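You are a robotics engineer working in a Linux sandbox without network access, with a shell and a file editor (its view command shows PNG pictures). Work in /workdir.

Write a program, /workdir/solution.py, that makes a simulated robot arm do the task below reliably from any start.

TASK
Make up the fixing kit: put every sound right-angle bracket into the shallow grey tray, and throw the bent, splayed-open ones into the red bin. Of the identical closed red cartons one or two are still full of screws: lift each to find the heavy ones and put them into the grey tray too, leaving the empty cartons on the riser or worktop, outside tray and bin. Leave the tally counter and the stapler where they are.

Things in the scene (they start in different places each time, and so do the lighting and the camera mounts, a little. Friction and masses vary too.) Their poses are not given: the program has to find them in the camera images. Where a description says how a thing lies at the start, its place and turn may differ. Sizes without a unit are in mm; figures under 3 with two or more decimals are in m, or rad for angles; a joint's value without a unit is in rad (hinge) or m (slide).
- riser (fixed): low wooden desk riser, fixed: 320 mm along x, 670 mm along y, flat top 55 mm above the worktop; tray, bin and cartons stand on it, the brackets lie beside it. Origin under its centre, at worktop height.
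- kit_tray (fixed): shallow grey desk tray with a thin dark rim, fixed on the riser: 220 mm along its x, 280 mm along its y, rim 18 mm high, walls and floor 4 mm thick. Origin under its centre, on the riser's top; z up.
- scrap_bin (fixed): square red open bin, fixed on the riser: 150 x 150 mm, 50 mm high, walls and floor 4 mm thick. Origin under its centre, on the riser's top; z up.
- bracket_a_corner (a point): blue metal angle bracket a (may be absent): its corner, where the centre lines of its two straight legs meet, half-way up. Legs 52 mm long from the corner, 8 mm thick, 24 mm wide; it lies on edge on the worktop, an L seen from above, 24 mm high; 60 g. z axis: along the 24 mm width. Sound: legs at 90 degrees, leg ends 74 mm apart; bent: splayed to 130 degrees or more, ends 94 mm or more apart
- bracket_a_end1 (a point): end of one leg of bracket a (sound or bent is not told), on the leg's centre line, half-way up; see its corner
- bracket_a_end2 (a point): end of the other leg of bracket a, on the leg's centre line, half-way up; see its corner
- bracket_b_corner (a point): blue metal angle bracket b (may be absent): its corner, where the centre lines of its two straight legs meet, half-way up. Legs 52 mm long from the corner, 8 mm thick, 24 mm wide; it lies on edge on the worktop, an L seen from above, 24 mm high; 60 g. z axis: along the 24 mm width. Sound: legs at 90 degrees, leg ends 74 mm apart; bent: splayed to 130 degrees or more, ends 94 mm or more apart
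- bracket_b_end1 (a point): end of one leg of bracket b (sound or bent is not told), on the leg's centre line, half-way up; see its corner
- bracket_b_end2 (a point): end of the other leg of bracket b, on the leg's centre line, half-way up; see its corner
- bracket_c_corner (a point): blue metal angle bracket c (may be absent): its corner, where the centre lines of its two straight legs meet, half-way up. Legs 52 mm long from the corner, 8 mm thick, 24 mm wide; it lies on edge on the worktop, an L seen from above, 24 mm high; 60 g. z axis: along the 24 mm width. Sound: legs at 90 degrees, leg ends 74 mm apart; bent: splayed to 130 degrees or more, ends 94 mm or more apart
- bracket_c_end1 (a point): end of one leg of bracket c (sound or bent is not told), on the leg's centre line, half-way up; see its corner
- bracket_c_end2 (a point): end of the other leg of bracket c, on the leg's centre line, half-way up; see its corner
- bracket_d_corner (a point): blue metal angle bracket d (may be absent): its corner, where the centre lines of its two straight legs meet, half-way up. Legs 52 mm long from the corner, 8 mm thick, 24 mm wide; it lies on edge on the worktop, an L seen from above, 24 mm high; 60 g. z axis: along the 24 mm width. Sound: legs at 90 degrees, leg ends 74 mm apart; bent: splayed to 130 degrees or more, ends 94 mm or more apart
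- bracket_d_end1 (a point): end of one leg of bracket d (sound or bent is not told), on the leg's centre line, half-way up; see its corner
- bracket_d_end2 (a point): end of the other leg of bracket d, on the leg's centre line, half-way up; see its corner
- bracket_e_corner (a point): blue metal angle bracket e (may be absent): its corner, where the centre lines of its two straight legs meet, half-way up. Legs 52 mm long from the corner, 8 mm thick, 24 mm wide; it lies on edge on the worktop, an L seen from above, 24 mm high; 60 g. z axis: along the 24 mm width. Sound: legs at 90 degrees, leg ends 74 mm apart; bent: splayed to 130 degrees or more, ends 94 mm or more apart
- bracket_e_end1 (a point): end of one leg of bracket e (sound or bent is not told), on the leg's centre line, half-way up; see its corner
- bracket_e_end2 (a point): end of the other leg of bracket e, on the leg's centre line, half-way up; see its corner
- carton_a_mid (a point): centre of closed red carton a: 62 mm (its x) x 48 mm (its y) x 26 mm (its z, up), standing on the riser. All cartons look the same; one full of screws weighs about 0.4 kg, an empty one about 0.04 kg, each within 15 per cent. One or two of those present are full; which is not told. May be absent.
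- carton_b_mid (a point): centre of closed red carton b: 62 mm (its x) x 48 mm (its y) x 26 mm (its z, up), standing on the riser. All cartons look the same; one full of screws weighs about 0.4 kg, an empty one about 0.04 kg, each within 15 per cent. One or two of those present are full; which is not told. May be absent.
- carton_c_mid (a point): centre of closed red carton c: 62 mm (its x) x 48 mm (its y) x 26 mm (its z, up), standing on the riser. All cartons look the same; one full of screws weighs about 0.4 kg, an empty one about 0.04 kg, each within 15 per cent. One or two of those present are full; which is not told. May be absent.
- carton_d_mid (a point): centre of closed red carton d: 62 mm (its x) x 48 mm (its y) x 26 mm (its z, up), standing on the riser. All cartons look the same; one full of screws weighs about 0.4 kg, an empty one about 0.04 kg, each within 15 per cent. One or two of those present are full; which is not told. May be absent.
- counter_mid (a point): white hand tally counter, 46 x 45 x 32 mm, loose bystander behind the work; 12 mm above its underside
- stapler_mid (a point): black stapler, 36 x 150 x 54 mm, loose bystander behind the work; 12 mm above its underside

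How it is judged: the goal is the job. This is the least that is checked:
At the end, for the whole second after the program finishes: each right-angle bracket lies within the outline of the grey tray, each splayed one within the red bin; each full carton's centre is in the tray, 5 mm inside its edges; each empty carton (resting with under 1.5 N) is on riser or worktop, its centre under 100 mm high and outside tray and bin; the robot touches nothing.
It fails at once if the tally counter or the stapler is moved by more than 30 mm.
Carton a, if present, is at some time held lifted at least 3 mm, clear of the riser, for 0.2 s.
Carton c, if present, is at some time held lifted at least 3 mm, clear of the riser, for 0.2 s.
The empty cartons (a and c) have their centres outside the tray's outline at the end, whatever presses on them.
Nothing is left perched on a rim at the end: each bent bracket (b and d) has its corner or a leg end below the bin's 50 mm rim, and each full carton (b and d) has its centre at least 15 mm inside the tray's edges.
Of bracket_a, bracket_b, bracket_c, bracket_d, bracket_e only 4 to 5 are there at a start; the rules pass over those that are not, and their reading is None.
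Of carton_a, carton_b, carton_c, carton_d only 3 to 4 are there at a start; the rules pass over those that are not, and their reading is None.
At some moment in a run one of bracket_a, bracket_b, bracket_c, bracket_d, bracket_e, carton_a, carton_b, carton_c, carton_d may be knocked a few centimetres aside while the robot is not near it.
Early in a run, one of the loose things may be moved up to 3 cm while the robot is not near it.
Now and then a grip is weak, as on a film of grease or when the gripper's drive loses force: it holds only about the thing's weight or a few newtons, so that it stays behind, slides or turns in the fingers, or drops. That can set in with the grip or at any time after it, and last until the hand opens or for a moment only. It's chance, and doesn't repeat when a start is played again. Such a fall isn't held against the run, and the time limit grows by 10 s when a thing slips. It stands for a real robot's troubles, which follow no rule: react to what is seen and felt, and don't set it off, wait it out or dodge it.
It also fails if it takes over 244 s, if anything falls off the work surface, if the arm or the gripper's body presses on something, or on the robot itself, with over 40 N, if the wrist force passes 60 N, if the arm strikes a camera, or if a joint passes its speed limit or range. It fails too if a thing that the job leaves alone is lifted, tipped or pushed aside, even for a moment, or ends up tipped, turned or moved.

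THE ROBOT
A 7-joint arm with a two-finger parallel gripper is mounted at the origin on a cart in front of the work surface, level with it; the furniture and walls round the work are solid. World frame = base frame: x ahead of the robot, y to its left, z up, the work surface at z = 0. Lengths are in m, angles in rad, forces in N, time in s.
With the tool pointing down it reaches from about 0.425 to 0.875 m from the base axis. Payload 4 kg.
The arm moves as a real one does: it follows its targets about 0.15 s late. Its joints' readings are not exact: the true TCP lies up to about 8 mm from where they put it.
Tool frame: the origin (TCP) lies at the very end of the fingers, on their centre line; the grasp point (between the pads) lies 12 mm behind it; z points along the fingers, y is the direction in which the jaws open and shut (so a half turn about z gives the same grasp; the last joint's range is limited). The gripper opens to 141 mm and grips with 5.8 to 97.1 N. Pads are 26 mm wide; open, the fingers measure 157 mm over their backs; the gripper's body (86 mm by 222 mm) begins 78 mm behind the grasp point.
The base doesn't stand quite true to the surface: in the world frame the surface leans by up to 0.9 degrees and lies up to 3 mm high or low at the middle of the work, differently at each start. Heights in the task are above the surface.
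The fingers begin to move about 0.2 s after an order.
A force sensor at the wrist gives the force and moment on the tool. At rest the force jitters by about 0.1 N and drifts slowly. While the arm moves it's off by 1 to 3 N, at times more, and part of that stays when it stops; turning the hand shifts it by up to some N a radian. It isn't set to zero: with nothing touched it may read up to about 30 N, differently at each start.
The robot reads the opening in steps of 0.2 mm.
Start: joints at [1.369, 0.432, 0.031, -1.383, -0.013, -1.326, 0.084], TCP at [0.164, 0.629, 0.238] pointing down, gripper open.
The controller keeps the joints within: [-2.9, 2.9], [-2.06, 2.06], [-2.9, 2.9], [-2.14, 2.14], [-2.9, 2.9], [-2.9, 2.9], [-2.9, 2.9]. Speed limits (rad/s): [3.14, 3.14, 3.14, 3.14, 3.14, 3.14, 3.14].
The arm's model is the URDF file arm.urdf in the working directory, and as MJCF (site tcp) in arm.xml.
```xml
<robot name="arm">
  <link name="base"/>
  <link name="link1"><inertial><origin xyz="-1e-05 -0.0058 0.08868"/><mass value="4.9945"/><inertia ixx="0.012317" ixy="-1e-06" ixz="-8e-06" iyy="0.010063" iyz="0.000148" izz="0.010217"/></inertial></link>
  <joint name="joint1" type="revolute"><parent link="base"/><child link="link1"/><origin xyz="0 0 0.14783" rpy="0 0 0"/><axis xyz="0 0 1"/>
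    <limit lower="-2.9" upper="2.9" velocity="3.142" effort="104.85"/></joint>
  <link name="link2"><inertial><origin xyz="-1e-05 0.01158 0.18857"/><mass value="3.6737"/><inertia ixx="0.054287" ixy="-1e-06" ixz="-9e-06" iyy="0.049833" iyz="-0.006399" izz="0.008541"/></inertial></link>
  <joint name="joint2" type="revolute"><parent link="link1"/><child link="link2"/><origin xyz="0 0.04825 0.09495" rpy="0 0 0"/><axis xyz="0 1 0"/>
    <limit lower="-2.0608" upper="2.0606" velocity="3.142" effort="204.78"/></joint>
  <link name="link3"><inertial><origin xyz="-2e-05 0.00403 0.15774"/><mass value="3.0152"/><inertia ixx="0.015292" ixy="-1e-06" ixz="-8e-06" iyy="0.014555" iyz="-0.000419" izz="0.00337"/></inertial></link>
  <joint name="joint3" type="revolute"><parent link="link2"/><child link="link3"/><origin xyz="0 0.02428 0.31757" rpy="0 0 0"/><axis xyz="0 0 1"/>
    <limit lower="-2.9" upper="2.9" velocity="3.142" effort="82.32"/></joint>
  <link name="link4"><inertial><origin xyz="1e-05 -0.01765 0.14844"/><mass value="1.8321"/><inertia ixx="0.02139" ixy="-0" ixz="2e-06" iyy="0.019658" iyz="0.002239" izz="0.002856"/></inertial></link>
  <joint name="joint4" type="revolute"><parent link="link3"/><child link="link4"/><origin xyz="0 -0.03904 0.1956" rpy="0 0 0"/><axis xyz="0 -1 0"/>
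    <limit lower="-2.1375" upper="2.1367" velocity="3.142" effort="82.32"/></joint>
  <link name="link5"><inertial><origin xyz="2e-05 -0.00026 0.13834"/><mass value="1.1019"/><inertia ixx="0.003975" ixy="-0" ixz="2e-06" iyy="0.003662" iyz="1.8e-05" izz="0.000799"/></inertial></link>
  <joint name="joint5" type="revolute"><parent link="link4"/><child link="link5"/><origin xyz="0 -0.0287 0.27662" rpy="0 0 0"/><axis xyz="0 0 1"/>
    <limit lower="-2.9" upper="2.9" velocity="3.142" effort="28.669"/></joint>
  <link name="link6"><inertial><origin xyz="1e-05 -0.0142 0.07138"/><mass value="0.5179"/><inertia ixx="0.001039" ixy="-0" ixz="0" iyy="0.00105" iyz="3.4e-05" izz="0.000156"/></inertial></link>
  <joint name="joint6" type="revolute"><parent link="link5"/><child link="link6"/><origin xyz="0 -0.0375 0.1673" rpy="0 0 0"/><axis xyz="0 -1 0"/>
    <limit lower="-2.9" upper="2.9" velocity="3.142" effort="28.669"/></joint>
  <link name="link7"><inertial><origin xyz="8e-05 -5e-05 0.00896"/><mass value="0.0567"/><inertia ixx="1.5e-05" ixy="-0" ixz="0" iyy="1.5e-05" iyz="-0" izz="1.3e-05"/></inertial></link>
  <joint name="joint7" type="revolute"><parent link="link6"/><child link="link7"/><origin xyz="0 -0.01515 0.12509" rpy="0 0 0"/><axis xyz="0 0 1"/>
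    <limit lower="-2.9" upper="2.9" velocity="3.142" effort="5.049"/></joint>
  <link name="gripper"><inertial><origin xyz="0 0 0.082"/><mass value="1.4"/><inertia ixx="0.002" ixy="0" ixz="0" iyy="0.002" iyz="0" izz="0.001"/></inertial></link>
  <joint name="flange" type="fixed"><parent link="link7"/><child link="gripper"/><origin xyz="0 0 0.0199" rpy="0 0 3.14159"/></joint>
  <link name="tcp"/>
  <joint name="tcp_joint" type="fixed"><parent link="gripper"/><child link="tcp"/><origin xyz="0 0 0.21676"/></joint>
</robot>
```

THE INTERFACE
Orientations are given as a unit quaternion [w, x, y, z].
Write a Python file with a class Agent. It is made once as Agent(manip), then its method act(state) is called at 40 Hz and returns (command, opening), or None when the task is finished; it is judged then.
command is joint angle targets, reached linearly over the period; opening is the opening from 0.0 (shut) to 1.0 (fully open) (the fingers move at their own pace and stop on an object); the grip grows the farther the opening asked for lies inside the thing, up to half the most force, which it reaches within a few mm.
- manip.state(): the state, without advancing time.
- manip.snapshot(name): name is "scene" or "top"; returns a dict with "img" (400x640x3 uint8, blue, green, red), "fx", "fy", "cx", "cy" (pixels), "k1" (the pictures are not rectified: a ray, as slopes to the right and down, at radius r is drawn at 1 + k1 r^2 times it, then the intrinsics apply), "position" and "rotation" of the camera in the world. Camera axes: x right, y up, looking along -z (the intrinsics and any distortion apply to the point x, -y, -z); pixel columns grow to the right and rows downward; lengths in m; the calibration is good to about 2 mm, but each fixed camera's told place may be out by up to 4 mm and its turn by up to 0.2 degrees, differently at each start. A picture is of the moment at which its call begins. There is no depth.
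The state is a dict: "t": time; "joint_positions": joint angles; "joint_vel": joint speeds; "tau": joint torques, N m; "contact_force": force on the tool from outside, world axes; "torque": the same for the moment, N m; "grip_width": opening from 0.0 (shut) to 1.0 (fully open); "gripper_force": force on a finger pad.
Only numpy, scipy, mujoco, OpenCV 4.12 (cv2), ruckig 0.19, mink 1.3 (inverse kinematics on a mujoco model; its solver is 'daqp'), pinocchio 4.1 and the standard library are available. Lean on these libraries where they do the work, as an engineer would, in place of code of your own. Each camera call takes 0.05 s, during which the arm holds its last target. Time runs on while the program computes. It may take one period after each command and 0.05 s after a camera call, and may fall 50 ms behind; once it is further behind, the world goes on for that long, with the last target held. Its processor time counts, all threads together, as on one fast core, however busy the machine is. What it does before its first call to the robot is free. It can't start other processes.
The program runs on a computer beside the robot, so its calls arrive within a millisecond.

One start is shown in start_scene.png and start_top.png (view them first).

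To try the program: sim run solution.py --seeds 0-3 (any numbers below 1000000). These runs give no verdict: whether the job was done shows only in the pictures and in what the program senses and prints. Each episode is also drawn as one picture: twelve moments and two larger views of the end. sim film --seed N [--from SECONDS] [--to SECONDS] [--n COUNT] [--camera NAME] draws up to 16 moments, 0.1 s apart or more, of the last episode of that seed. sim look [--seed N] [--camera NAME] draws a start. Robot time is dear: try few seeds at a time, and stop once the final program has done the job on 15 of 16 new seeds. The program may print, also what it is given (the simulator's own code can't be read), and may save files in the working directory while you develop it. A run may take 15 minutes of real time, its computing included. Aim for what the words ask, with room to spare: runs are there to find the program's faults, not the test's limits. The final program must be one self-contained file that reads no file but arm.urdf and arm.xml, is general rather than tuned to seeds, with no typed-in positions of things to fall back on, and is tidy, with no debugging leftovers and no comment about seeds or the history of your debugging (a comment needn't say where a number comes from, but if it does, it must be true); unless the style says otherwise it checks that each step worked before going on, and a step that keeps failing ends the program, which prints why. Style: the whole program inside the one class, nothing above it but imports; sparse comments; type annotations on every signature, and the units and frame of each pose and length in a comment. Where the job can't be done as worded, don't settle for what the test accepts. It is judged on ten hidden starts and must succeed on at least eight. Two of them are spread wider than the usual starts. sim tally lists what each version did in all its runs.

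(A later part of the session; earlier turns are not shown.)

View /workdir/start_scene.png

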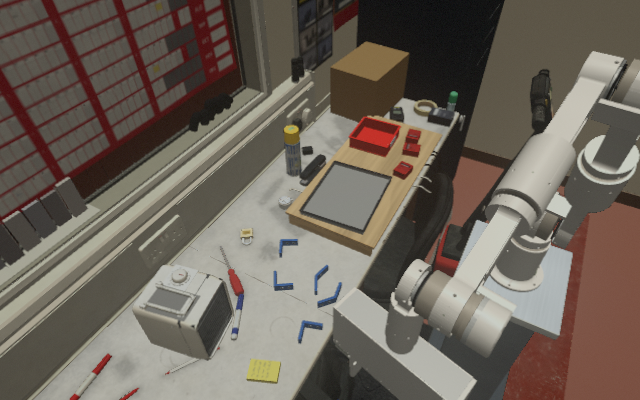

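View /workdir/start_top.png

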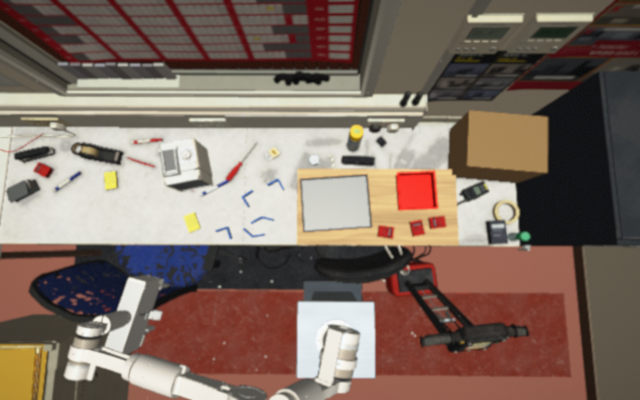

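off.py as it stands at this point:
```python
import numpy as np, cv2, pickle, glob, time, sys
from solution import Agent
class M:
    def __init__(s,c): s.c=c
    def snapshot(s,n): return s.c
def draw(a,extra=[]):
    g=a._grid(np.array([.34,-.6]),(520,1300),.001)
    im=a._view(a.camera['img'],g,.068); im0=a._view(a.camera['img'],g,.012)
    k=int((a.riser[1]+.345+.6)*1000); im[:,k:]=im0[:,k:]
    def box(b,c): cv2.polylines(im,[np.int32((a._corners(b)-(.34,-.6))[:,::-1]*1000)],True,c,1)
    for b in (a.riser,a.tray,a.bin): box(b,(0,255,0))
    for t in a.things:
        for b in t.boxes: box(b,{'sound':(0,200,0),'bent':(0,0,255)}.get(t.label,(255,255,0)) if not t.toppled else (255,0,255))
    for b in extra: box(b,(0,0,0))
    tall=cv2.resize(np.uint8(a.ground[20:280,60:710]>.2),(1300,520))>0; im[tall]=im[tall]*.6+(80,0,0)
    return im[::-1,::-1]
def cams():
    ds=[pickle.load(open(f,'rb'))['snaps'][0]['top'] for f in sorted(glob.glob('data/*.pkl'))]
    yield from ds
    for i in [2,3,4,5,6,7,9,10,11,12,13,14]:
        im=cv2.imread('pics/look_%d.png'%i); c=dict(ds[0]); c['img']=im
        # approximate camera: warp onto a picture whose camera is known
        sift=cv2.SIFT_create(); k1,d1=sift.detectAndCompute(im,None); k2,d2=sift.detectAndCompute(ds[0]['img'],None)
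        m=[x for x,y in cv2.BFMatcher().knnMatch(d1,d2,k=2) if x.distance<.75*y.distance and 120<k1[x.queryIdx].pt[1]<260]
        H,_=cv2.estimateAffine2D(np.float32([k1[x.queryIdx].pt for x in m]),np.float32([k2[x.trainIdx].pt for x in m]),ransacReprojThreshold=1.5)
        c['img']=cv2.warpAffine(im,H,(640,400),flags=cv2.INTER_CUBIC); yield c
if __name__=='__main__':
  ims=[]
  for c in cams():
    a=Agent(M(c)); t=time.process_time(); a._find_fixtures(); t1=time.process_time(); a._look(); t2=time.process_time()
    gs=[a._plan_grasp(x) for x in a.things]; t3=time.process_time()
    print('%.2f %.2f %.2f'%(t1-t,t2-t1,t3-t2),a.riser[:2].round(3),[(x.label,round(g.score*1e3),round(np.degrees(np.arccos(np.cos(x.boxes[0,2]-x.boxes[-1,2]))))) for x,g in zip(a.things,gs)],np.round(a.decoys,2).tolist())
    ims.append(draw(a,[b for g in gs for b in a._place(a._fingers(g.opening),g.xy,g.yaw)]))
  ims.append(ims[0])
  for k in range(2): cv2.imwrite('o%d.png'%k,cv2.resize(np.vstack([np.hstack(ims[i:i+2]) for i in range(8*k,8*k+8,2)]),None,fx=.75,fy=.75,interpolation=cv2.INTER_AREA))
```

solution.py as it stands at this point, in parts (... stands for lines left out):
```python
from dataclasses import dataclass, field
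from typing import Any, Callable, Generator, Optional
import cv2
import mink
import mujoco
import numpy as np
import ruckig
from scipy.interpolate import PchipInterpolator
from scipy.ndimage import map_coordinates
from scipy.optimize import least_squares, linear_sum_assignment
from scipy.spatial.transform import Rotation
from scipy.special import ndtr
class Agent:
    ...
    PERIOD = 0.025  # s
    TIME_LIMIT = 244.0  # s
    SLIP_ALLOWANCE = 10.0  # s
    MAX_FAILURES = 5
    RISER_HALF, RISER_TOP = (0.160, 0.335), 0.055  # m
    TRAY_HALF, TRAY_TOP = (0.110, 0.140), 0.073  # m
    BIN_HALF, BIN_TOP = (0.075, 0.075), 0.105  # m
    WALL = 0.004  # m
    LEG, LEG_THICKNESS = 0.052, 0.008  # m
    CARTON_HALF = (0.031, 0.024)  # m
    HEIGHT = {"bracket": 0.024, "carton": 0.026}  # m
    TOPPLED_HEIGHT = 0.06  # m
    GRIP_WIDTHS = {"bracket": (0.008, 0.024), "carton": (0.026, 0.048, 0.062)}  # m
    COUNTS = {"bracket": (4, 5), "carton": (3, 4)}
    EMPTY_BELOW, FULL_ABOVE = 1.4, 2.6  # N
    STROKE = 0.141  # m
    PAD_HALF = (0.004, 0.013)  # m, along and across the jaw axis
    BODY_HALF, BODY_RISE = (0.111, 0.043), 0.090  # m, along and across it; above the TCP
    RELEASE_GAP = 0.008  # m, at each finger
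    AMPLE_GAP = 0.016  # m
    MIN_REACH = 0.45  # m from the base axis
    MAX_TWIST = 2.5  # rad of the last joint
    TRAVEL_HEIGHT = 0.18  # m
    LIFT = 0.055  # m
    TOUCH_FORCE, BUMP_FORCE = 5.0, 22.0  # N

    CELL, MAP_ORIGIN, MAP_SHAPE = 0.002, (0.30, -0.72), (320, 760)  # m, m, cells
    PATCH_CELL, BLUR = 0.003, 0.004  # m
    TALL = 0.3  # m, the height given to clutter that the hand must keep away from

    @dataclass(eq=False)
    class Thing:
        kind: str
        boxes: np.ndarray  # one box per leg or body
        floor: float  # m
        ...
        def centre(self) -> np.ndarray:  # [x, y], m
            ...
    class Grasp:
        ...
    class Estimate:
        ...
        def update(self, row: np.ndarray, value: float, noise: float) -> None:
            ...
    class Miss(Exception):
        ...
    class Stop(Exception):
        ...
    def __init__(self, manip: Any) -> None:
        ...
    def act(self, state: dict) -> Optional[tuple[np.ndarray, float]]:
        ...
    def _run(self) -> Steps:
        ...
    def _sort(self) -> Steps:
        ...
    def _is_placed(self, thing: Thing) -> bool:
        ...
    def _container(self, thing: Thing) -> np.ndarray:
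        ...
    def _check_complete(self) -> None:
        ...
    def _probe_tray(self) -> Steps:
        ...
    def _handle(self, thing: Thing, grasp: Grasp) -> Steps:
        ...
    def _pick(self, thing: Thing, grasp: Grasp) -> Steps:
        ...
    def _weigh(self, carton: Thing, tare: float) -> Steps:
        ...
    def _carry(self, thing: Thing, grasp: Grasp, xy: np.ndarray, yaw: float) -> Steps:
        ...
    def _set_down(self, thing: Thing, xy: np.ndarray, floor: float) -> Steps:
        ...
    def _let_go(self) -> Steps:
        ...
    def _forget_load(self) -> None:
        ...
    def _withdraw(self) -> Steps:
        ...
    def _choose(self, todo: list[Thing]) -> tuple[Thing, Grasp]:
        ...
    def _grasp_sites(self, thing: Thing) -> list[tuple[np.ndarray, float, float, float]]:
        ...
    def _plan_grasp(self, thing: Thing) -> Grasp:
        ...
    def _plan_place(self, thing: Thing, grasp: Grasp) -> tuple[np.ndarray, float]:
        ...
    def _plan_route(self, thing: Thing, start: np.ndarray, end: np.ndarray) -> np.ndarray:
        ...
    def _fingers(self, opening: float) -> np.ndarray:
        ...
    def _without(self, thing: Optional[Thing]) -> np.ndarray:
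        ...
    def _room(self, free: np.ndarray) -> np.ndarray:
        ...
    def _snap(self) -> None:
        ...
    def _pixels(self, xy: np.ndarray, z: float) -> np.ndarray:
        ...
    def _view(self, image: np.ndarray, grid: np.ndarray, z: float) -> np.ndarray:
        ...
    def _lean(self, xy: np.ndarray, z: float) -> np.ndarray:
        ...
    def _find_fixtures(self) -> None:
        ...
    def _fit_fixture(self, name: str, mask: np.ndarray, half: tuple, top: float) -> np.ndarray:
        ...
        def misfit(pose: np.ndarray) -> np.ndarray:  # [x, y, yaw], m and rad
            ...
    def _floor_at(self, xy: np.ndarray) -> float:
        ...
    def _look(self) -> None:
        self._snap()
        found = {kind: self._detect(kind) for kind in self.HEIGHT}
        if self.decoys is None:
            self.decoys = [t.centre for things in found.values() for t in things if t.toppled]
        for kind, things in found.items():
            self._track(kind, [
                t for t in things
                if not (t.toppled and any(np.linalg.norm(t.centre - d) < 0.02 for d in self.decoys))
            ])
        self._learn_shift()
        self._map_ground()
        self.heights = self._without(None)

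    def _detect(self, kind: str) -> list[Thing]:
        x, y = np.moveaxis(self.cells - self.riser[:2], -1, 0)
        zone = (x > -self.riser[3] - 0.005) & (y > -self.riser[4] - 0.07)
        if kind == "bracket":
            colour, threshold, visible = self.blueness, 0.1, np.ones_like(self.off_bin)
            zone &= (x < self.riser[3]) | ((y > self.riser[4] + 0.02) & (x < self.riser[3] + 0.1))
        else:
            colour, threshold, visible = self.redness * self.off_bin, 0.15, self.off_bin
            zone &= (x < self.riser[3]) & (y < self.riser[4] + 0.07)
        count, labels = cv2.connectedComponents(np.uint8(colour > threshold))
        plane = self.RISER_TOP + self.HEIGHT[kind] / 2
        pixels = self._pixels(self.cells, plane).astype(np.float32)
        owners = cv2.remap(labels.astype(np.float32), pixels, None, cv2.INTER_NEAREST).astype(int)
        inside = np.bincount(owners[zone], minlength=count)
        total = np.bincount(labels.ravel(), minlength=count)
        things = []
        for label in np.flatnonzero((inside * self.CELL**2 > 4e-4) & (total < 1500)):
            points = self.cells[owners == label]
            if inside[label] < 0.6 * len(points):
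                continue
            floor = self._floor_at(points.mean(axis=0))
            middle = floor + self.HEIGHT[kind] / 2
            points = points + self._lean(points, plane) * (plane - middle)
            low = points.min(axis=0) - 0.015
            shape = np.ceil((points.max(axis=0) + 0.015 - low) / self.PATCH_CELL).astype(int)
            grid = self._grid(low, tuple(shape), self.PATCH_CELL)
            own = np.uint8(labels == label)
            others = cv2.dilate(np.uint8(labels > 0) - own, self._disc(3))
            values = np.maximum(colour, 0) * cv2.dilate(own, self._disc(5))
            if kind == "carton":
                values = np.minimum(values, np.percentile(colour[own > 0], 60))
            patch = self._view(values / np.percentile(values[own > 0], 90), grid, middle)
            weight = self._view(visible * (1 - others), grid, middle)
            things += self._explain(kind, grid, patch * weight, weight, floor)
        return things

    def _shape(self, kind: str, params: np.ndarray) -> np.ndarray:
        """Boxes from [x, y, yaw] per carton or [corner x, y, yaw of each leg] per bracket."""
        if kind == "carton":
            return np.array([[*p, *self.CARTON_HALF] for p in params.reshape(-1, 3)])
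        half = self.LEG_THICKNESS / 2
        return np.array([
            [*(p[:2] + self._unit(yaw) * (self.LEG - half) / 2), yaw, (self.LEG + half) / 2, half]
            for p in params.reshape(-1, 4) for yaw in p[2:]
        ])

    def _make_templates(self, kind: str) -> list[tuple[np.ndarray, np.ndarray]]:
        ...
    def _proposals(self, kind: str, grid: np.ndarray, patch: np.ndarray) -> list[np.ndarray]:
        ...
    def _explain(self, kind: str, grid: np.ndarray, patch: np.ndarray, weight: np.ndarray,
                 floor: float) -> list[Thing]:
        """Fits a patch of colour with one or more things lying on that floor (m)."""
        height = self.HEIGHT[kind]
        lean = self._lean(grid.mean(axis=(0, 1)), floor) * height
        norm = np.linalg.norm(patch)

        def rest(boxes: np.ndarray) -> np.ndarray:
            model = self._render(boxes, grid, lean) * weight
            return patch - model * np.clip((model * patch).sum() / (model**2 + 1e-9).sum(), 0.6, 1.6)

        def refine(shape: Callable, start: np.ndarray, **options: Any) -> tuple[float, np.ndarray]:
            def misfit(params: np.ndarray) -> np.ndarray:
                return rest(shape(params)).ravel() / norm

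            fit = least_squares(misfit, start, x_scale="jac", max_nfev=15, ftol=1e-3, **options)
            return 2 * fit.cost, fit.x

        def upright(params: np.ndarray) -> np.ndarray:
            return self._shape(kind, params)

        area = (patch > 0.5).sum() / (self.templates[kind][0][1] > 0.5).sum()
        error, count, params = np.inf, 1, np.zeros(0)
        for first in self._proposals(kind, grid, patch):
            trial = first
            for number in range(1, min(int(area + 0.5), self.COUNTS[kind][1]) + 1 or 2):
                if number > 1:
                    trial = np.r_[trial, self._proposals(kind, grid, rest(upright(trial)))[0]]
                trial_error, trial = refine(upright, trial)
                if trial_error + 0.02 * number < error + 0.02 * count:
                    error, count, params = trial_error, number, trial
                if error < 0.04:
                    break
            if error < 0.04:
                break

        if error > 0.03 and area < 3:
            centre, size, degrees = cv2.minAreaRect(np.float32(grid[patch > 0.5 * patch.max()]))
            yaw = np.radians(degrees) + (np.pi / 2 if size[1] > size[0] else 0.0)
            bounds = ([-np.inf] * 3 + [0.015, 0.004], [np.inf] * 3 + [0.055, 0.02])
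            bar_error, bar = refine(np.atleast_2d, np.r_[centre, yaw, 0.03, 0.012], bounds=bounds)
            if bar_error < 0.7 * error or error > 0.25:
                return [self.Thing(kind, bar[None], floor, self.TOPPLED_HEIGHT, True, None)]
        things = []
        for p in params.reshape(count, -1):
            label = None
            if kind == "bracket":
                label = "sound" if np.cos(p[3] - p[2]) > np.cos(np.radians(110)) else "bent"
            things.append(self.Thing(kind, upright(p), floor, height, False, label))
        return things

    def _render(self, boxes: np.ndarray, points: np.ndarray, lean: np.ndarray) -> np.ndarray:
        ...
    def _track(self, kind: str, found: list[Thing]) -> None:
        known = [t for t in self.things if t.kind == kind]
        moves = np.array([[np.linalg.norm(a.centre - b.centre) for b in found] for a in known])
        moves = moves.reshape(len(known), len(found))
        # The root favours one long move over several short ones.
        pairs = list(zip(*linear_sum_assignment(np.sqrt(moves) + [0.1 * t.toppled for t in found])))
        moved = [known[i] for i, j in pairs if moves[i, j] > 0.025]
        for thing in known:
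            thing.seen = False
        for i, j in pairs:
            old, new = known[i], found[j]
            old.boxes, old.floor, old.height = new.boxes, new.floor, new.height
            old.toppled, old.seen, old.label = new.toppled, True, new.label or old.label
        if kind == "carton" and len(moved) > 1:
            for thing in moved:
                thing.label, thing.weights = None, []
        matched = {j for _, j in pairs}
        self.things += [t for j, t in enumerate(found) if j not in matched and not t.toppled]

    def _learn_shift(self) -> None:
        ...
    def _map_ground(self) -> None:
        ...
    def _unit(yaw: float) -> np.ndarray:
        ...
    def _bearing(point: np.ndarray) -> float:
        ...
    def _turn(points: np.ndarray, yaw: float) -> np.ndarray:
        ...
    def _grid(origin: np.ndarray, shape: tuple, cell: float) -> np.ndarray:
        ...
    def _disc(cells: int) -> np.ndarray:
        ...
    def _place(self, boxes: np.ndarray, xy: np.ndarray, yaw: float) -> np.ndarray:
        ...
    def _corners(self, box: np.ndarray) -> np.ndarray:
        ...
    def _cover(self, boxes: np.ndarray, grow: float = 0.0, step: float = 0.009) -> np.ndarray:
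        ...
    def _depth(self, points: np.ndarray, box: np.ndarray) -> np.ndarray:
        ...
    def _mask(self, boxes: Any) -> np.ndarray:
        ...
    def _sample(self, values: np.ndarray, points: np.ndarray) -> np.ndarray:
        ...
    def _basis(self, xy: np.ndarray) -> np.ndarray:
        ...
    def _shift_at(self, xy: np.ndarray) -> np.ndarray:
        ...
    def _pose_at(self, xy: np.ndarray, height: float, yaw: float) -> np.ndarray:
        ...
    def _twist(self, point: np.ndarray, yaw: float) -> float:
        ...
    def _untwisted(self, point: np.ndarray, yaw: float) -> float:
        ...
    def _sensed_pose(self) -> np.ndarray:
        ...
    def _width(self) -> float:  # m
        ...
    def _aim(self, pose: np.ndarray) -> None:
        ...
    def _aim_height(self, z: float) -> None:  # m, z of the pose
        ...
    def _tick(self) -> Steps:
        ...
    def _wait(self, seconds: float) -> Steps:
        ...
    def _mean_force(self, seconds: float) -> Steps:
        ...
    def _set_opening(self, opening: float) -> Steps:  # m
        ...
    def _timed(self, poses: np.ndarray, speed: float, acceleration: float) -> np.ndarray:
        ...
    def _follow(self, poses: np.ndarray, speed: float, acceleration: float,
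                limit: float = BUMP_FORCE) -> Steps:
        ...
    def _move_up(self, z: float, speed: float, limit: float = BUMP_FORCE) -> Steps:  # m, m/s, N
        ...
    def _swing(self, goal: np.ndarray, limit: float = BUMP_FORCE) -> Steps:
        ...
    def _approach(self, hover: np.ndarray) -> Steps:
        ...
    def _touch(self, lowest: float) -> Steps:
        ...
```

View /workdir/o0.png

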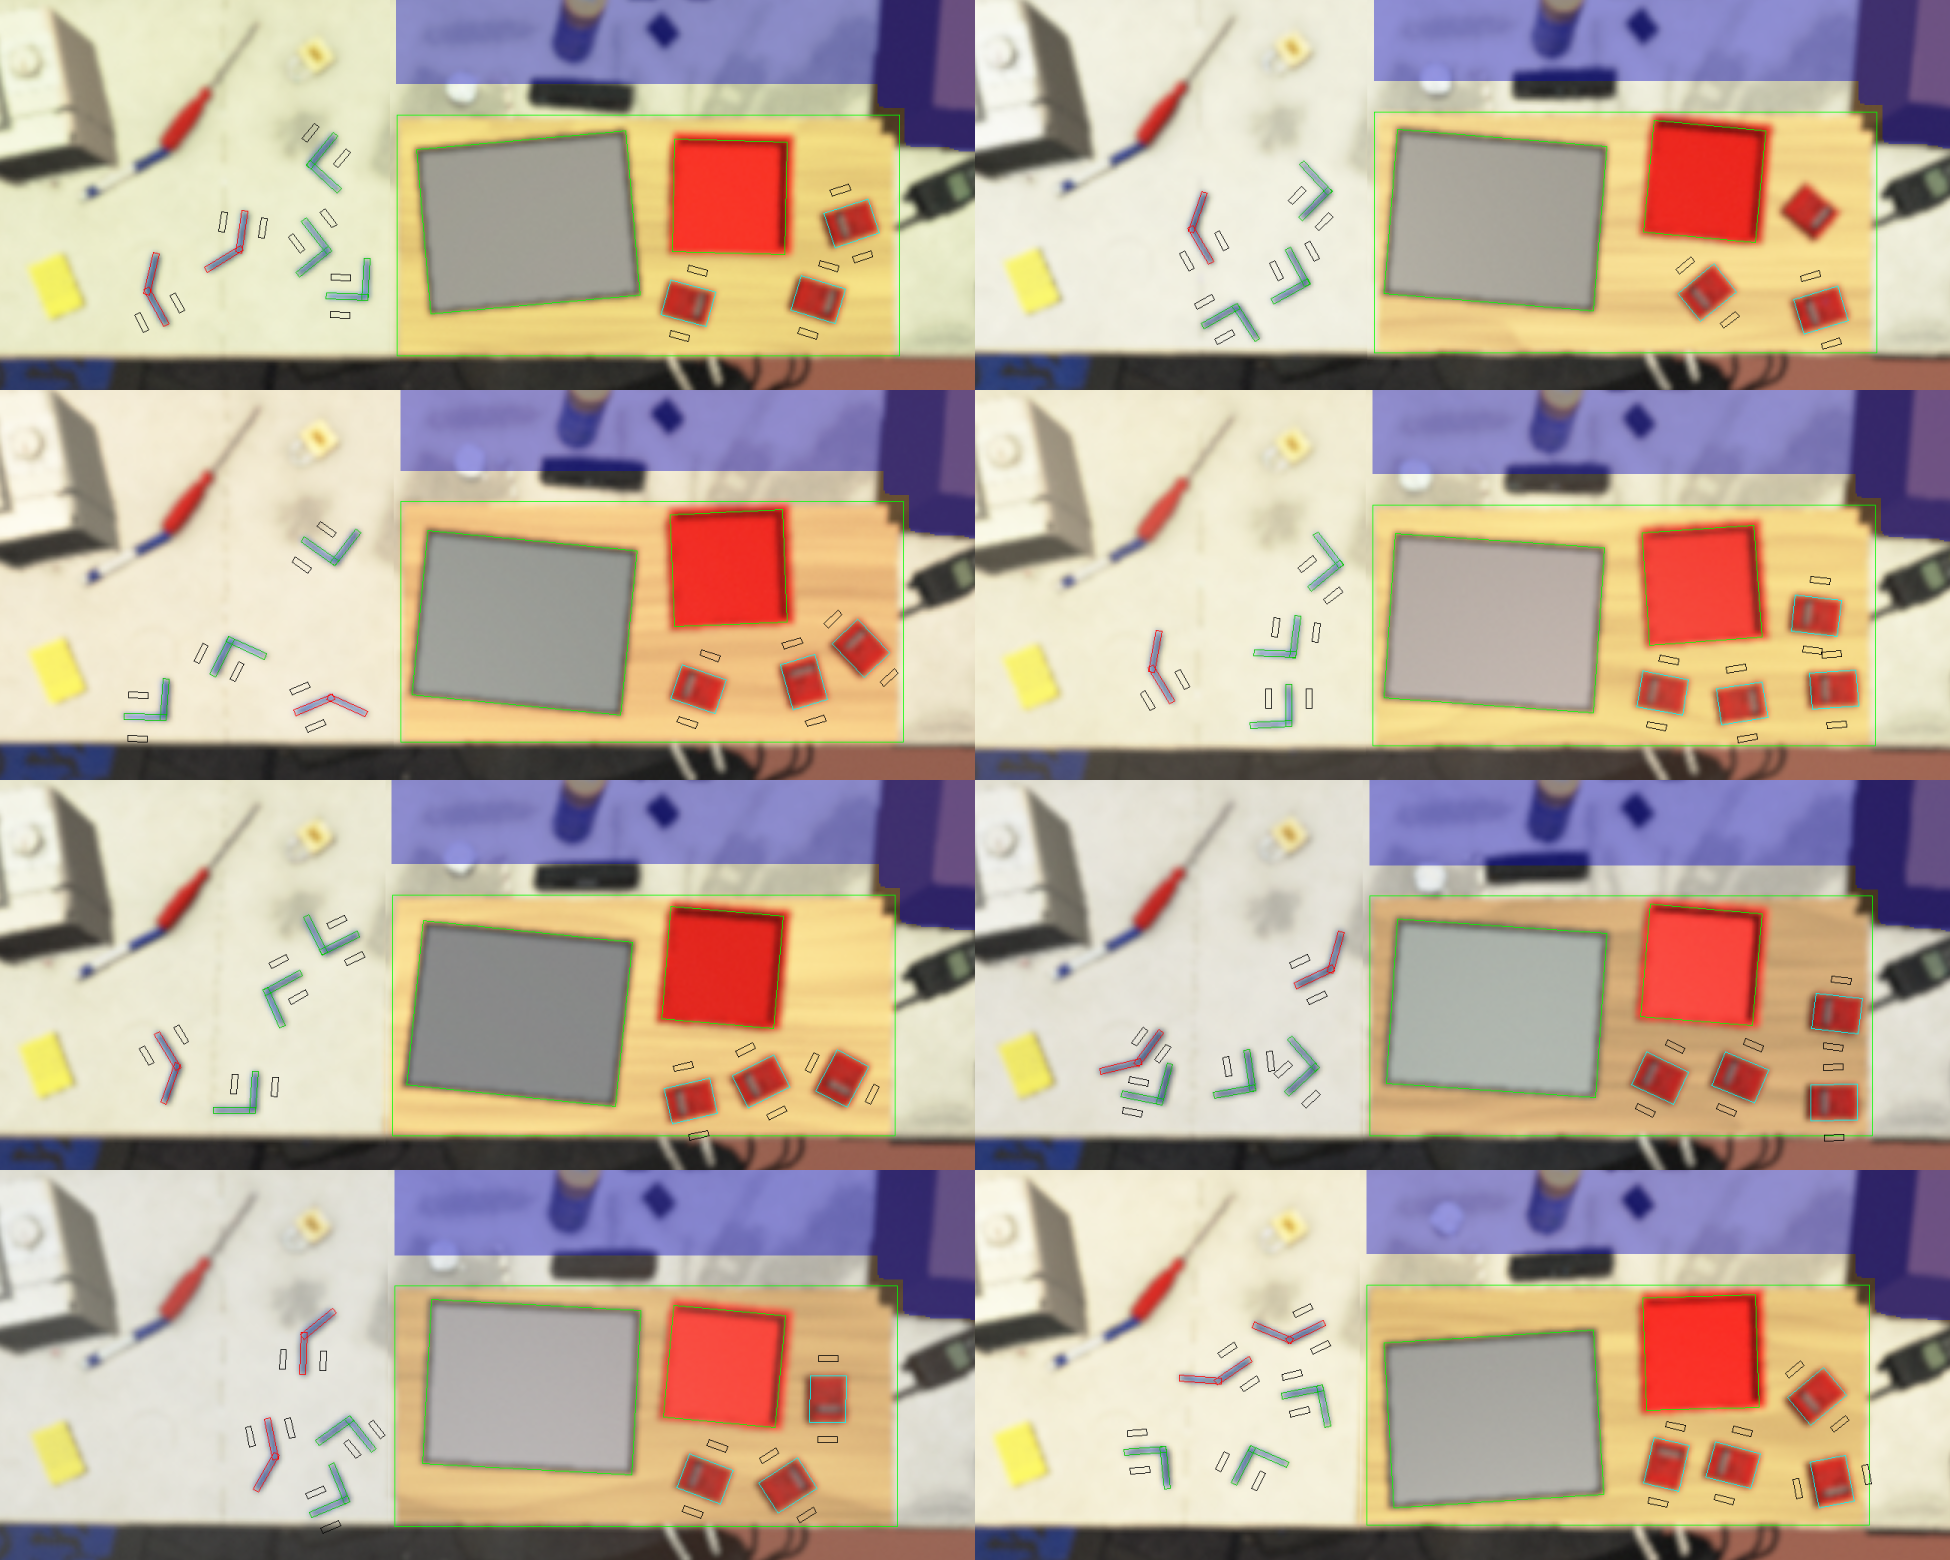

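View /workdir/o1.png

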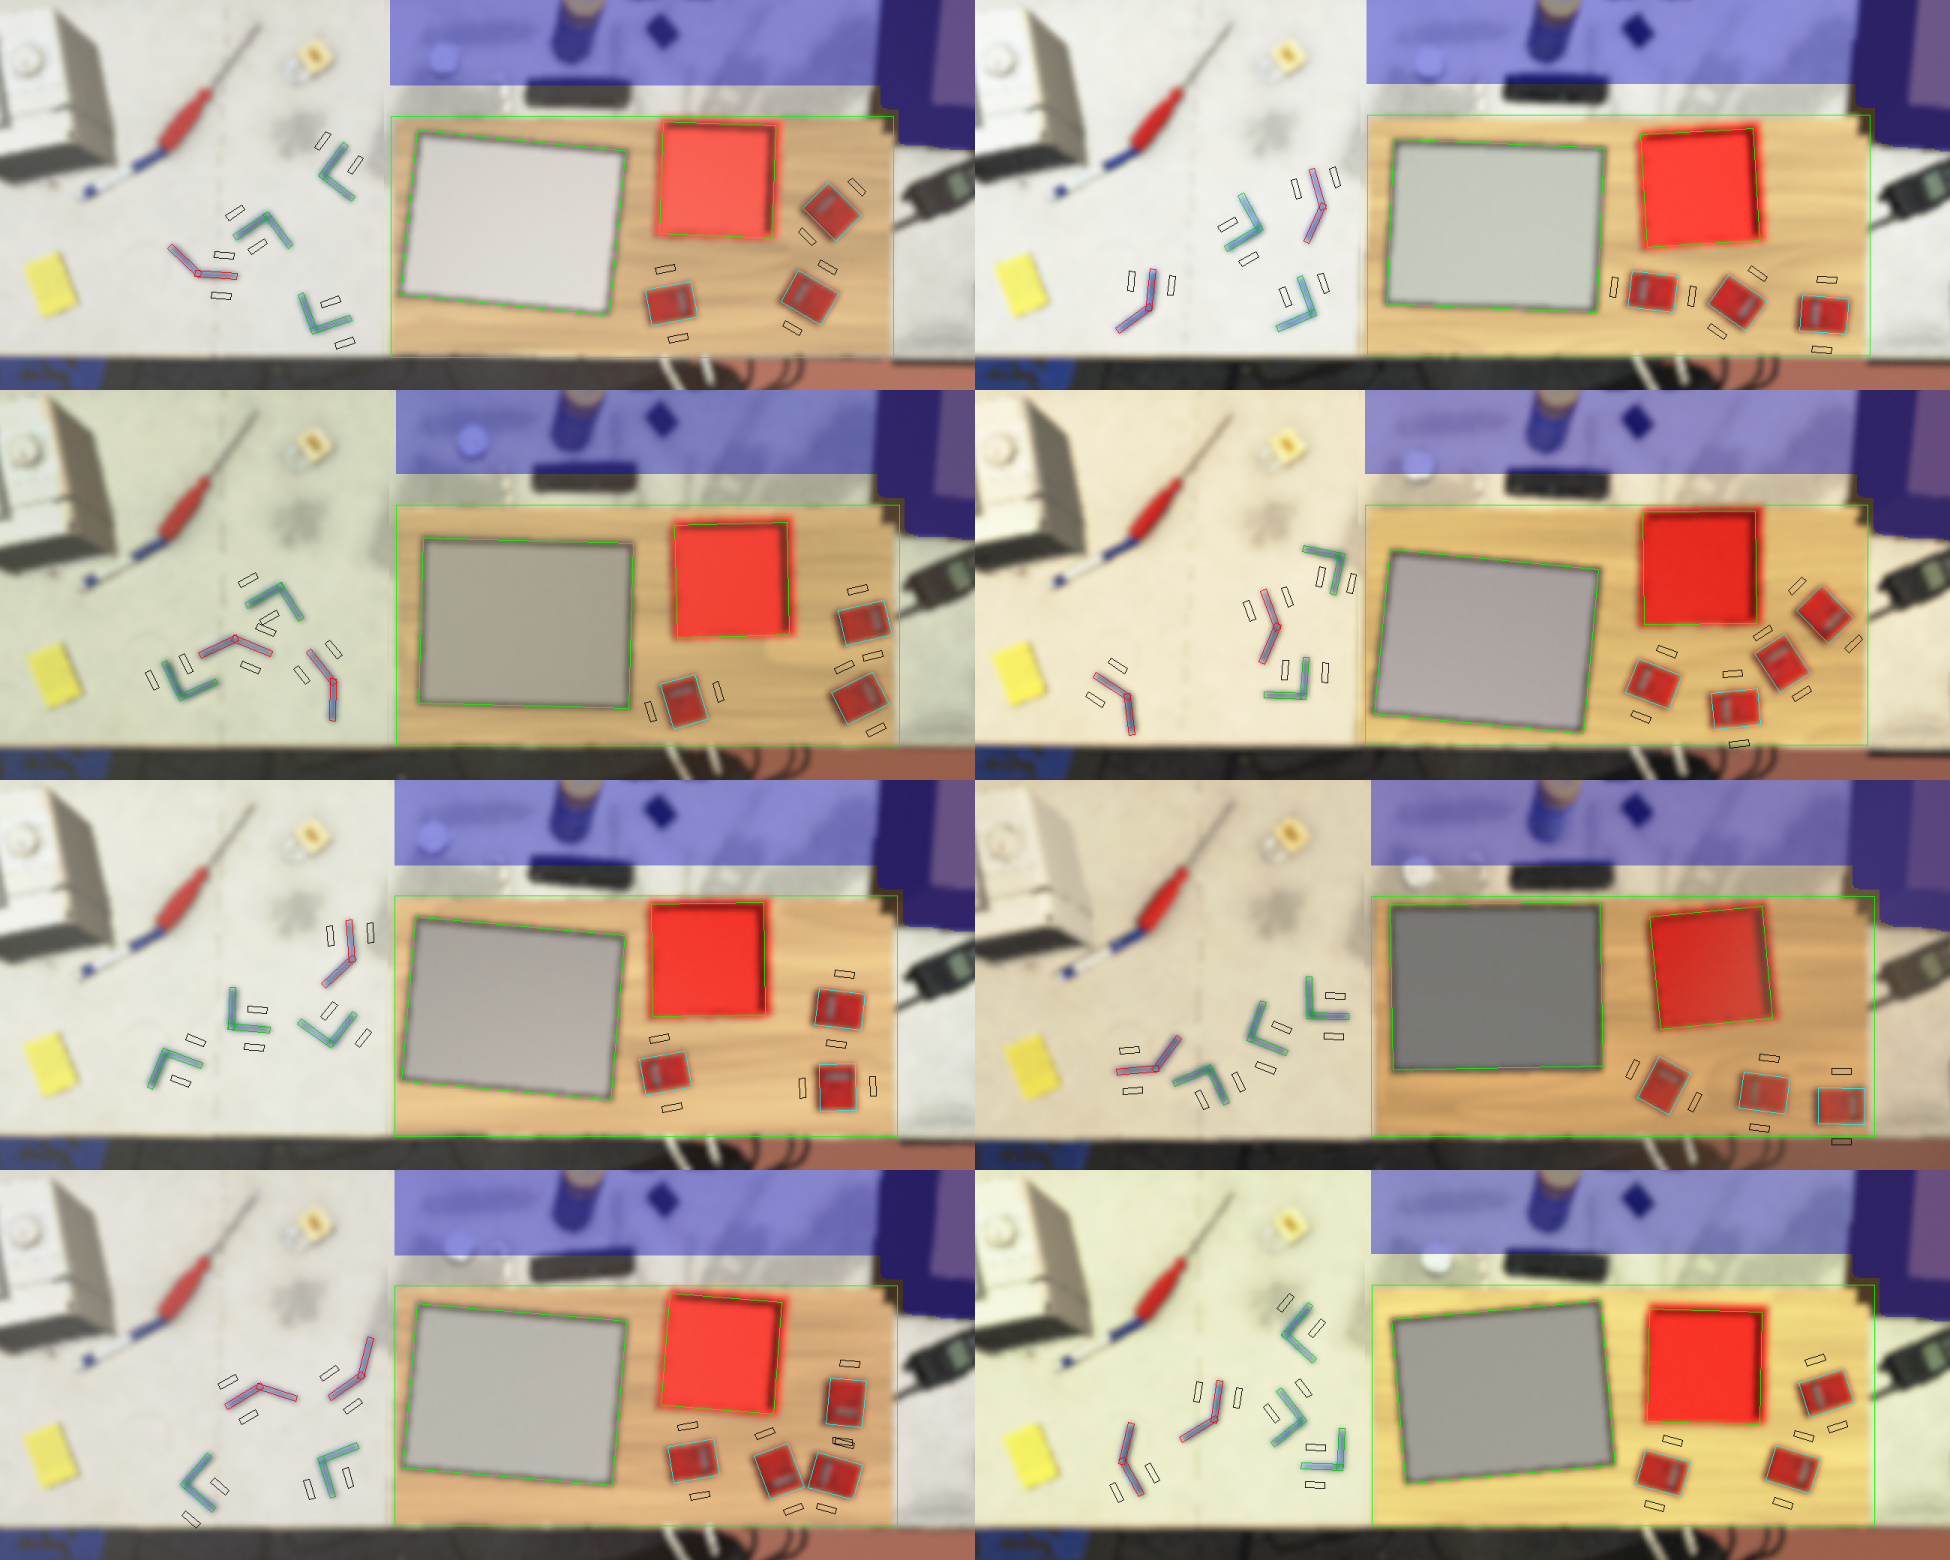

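```bash
cd /workdir; python3 - <<'E'
s=open('solution.py').read()
s=s.replace('''            if kind == "carton":
                values = np.minimum(values, np.percentile(colour[own > 0], 60))
            patch = self._view(values / np.percentile(values[own > 0], 90), grid, middle)
            weight = self._view(visible * (1 - others), grid, middle)
''','''            values /= np.percentile(colour[own > 0], 65 if kind == "carton" else 90)
            if kind == "carton":
                # Closing paints over the grey label.
                values = cv2.morphologyEx(np.minimum(values, 1), cv2.MORPH_CLOSE, self._disc(5))
            patch = self._view(values, grid, middle)
            weight = self._view(visible * (1 - others), grid, middle)
''')
s=s.replace('''            self.decoys = [t.centre for things in found.values() for t in things if t.toppled]
''','''            self.decoys = [t.centre for t in found["bracket"] if t.toppled]
''')
s=s.replace('''        self.things += [t for j, t in enumerate(found) if j not in matched and not t.toppled]
''','''        self.things += [t for j, t in enumerate(found)
                        if j not in matched and (kind == "carton" or not t.toppled)]
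''')
s=s.replace('''            for number in range(1, min(int(area + 0.5), self.COUNTS[kind][1]) + 1 or 2):''','''            for number in range(1, 1 + int(np.clip(area + 0.5, 1, self.COUNTS[kind][1]))):''')
s=s.replace('''                if error < 0.04:
                    break
            if error < 0.04:
                break
''','''                if error < self.GOOD_FIT[kind]:
                    break
            if error < self.GOOD_FIT[kind]:
                break
''').replace("if error > 0.03 and area < 3:","if error > self.GOOD_FIT[kind] and area < 3:")
s=s.replace('''    TALL = 0.3''','''    GOOD_FIT = {"bracket": 0.03, "carton": 0.01}  # unexplained share of a patch
    TALL = 0.3''')
open('solution.py','w').write(s)
open('sdbg.py','w').write(s.replace("        things = []\n        for p in params","        print('   ',kind,count,round(error,3),round(area,2),round(locals().get('bar_error',-1),3))\n        things = []\n        for p in params"))
E
sed 's/from solution/from sdbg/' off.py > off2.py; OMP_NUM_THREADS=1 python3 off2.py > o.txt; grep carton o.txt | cut -c12- | tr '\n' '|'; echo; grep bracket o.txt | cut -c12-| tr '\n' '|'; grep -v '^   ' o.txt | cut -c1-15,30- | head -3
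```

```text
1 0.02 1.13 0.015|1 0.015 1.11 0.021|1 0.009 1.08 -1|1 0.021 1.01 0.016|1 0.024 1.02 0.028|1 0.018 1.13 0.015|1 0.012 1.07 0.023|1 0.006 1.05 -1|1 0.025 1.09 0.018|1 0.009 1.05 -1|1 0.016 1.06 0.021|1 0.017 1.09 0.035|1 0.017 1.13 0.014|1 0.012 1.05 0.02|1 0.018 1.07 0.022|1 0.017 1.13 0.013|1 0.013 1.12 0.022|1 0.006 1.06 -1|1 0.016 1.01 0.021|1 0.02 1.07 0.015|1 0.022 1.06 0.022|1 0.016 1.1 0.044|1 0.013 1.11 0.035|1 0.013 1.09 0.032|1 0.02 1.03 0.018|1 0.014 1.04 0.029|1 0.024 1.06 0.018|1 0.007 1.06 -1|1 0.011 1.07 0.025|1 0.012 1.11 0.05|1 0.019 1.11 0.056|1 0.023 1.12 0.018|1 0.01 1.1 0.054|2 0.015 2.28 0.241|
 1 0.059 0.94 0.263| 1 0.066 1.05 0.358| 1 0.072 0.87 0.358| 1 0.097 1.02 0.323| 1 0.067 0.96 0.409| 1 0.113 0.66 0.315| 1 0.092 0.95 0.368| 1 0.083 0.87 0.368| 1 0.078 0.93 0.474| 1 0.048 1.04 0.406| 1 0.064 0.95 0.322| 1 0.09 0.98 0.469| 1 0.043 0.95 0.416| 1 0.053 0.96 0.361| 1 0.065 0.92 0.48| 1 0.077 1.02 0.353| 1 0.073 0.81 0.306| 1 0.069 1.07 0.407| 1 0.106 0.88 0.337| 1 0.078 1.01 0.4| 1 0.057 0.79 0.315| 1 0.049 1.04 0.377| 1 0.064 1.07 0.32| 1 0.049 0.93 0.351| 1 0.066 0.94 0.39| 1 0.062 0.94 0.3| 1 0.056 1.05 0.253| 1 0.053 1.01 0.328| 1 0.042 1.0 0.47| 1 0.058 0.94 0.497| 1 0.069 0.93 0.371| 1 0.109 0.86 0.306| 1 0.089 0.92 0.389| 1 0.074 0.88 0.36| 1 0.092 0.9 0.376| 1 0.048 0.97 0.308| 1 0.048 0.99 0.342| 1 0.056 0.91 0.28| 1 0.041 0.95 0.458| 1 0.051 0.99 0.341| 1 0.066 0.94 0.363| 1 0.075 1.08 0.375| 1 0.05 0.97 0.447| 1 0.037 1.13 0.417| 1 0.027 1.12 -1| 1 0.033 1.03 0.29| 1 0.051 1.08 0.441| 1 0.06 0.97 0.339| 1 0.067 0.88 0.339| 1 0.08 0.86 0.317| 1 0.085 0.99 0.321| 1 0.067 0.93 0.284| 1 0.093 0.84 0.271| 1 0.055 0.9 0.4| 1 0.065 0.98 0.301| 1 0.021 1.24 -1| 1 0.023 1.08 -1| 1 0.021 1.12 -1| 1 0.03 1.16 0.454| 1 0.027 1.13 -1| 1 0.032 1.07 0.335| 1 0.023 1.12 -1| 1 0.037 1.16 0.497|0.13 0.60 0.14 ] [('sound', 15, 93), ('bent', 16, 130), ('sound', 15, 91), ('bent', 16, 138), ('sound', 15, 91), (None, 16, 0), (None, 16, 0),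 (None, 16, 0)] [[0.65, 0.5]]
0.13 0.54 0.12 ] [('sound', 16, 92), ('bent', 16, 131), ('sound', 15, 91), ('sound', 16, 93), (None, 16, 0), (None, 16, 0), (None, 16, 0)] [[0.66, 0.5]]
0.13 0.54 0.12 ] [('sound', 16, 93), ('sound', 15, 92), ('sound', 15, 93), ('bent', 16, 133), (None, 15, 0), (None, 15, 0), (None, 16, 0)] [[0.66, 0.49]]
```

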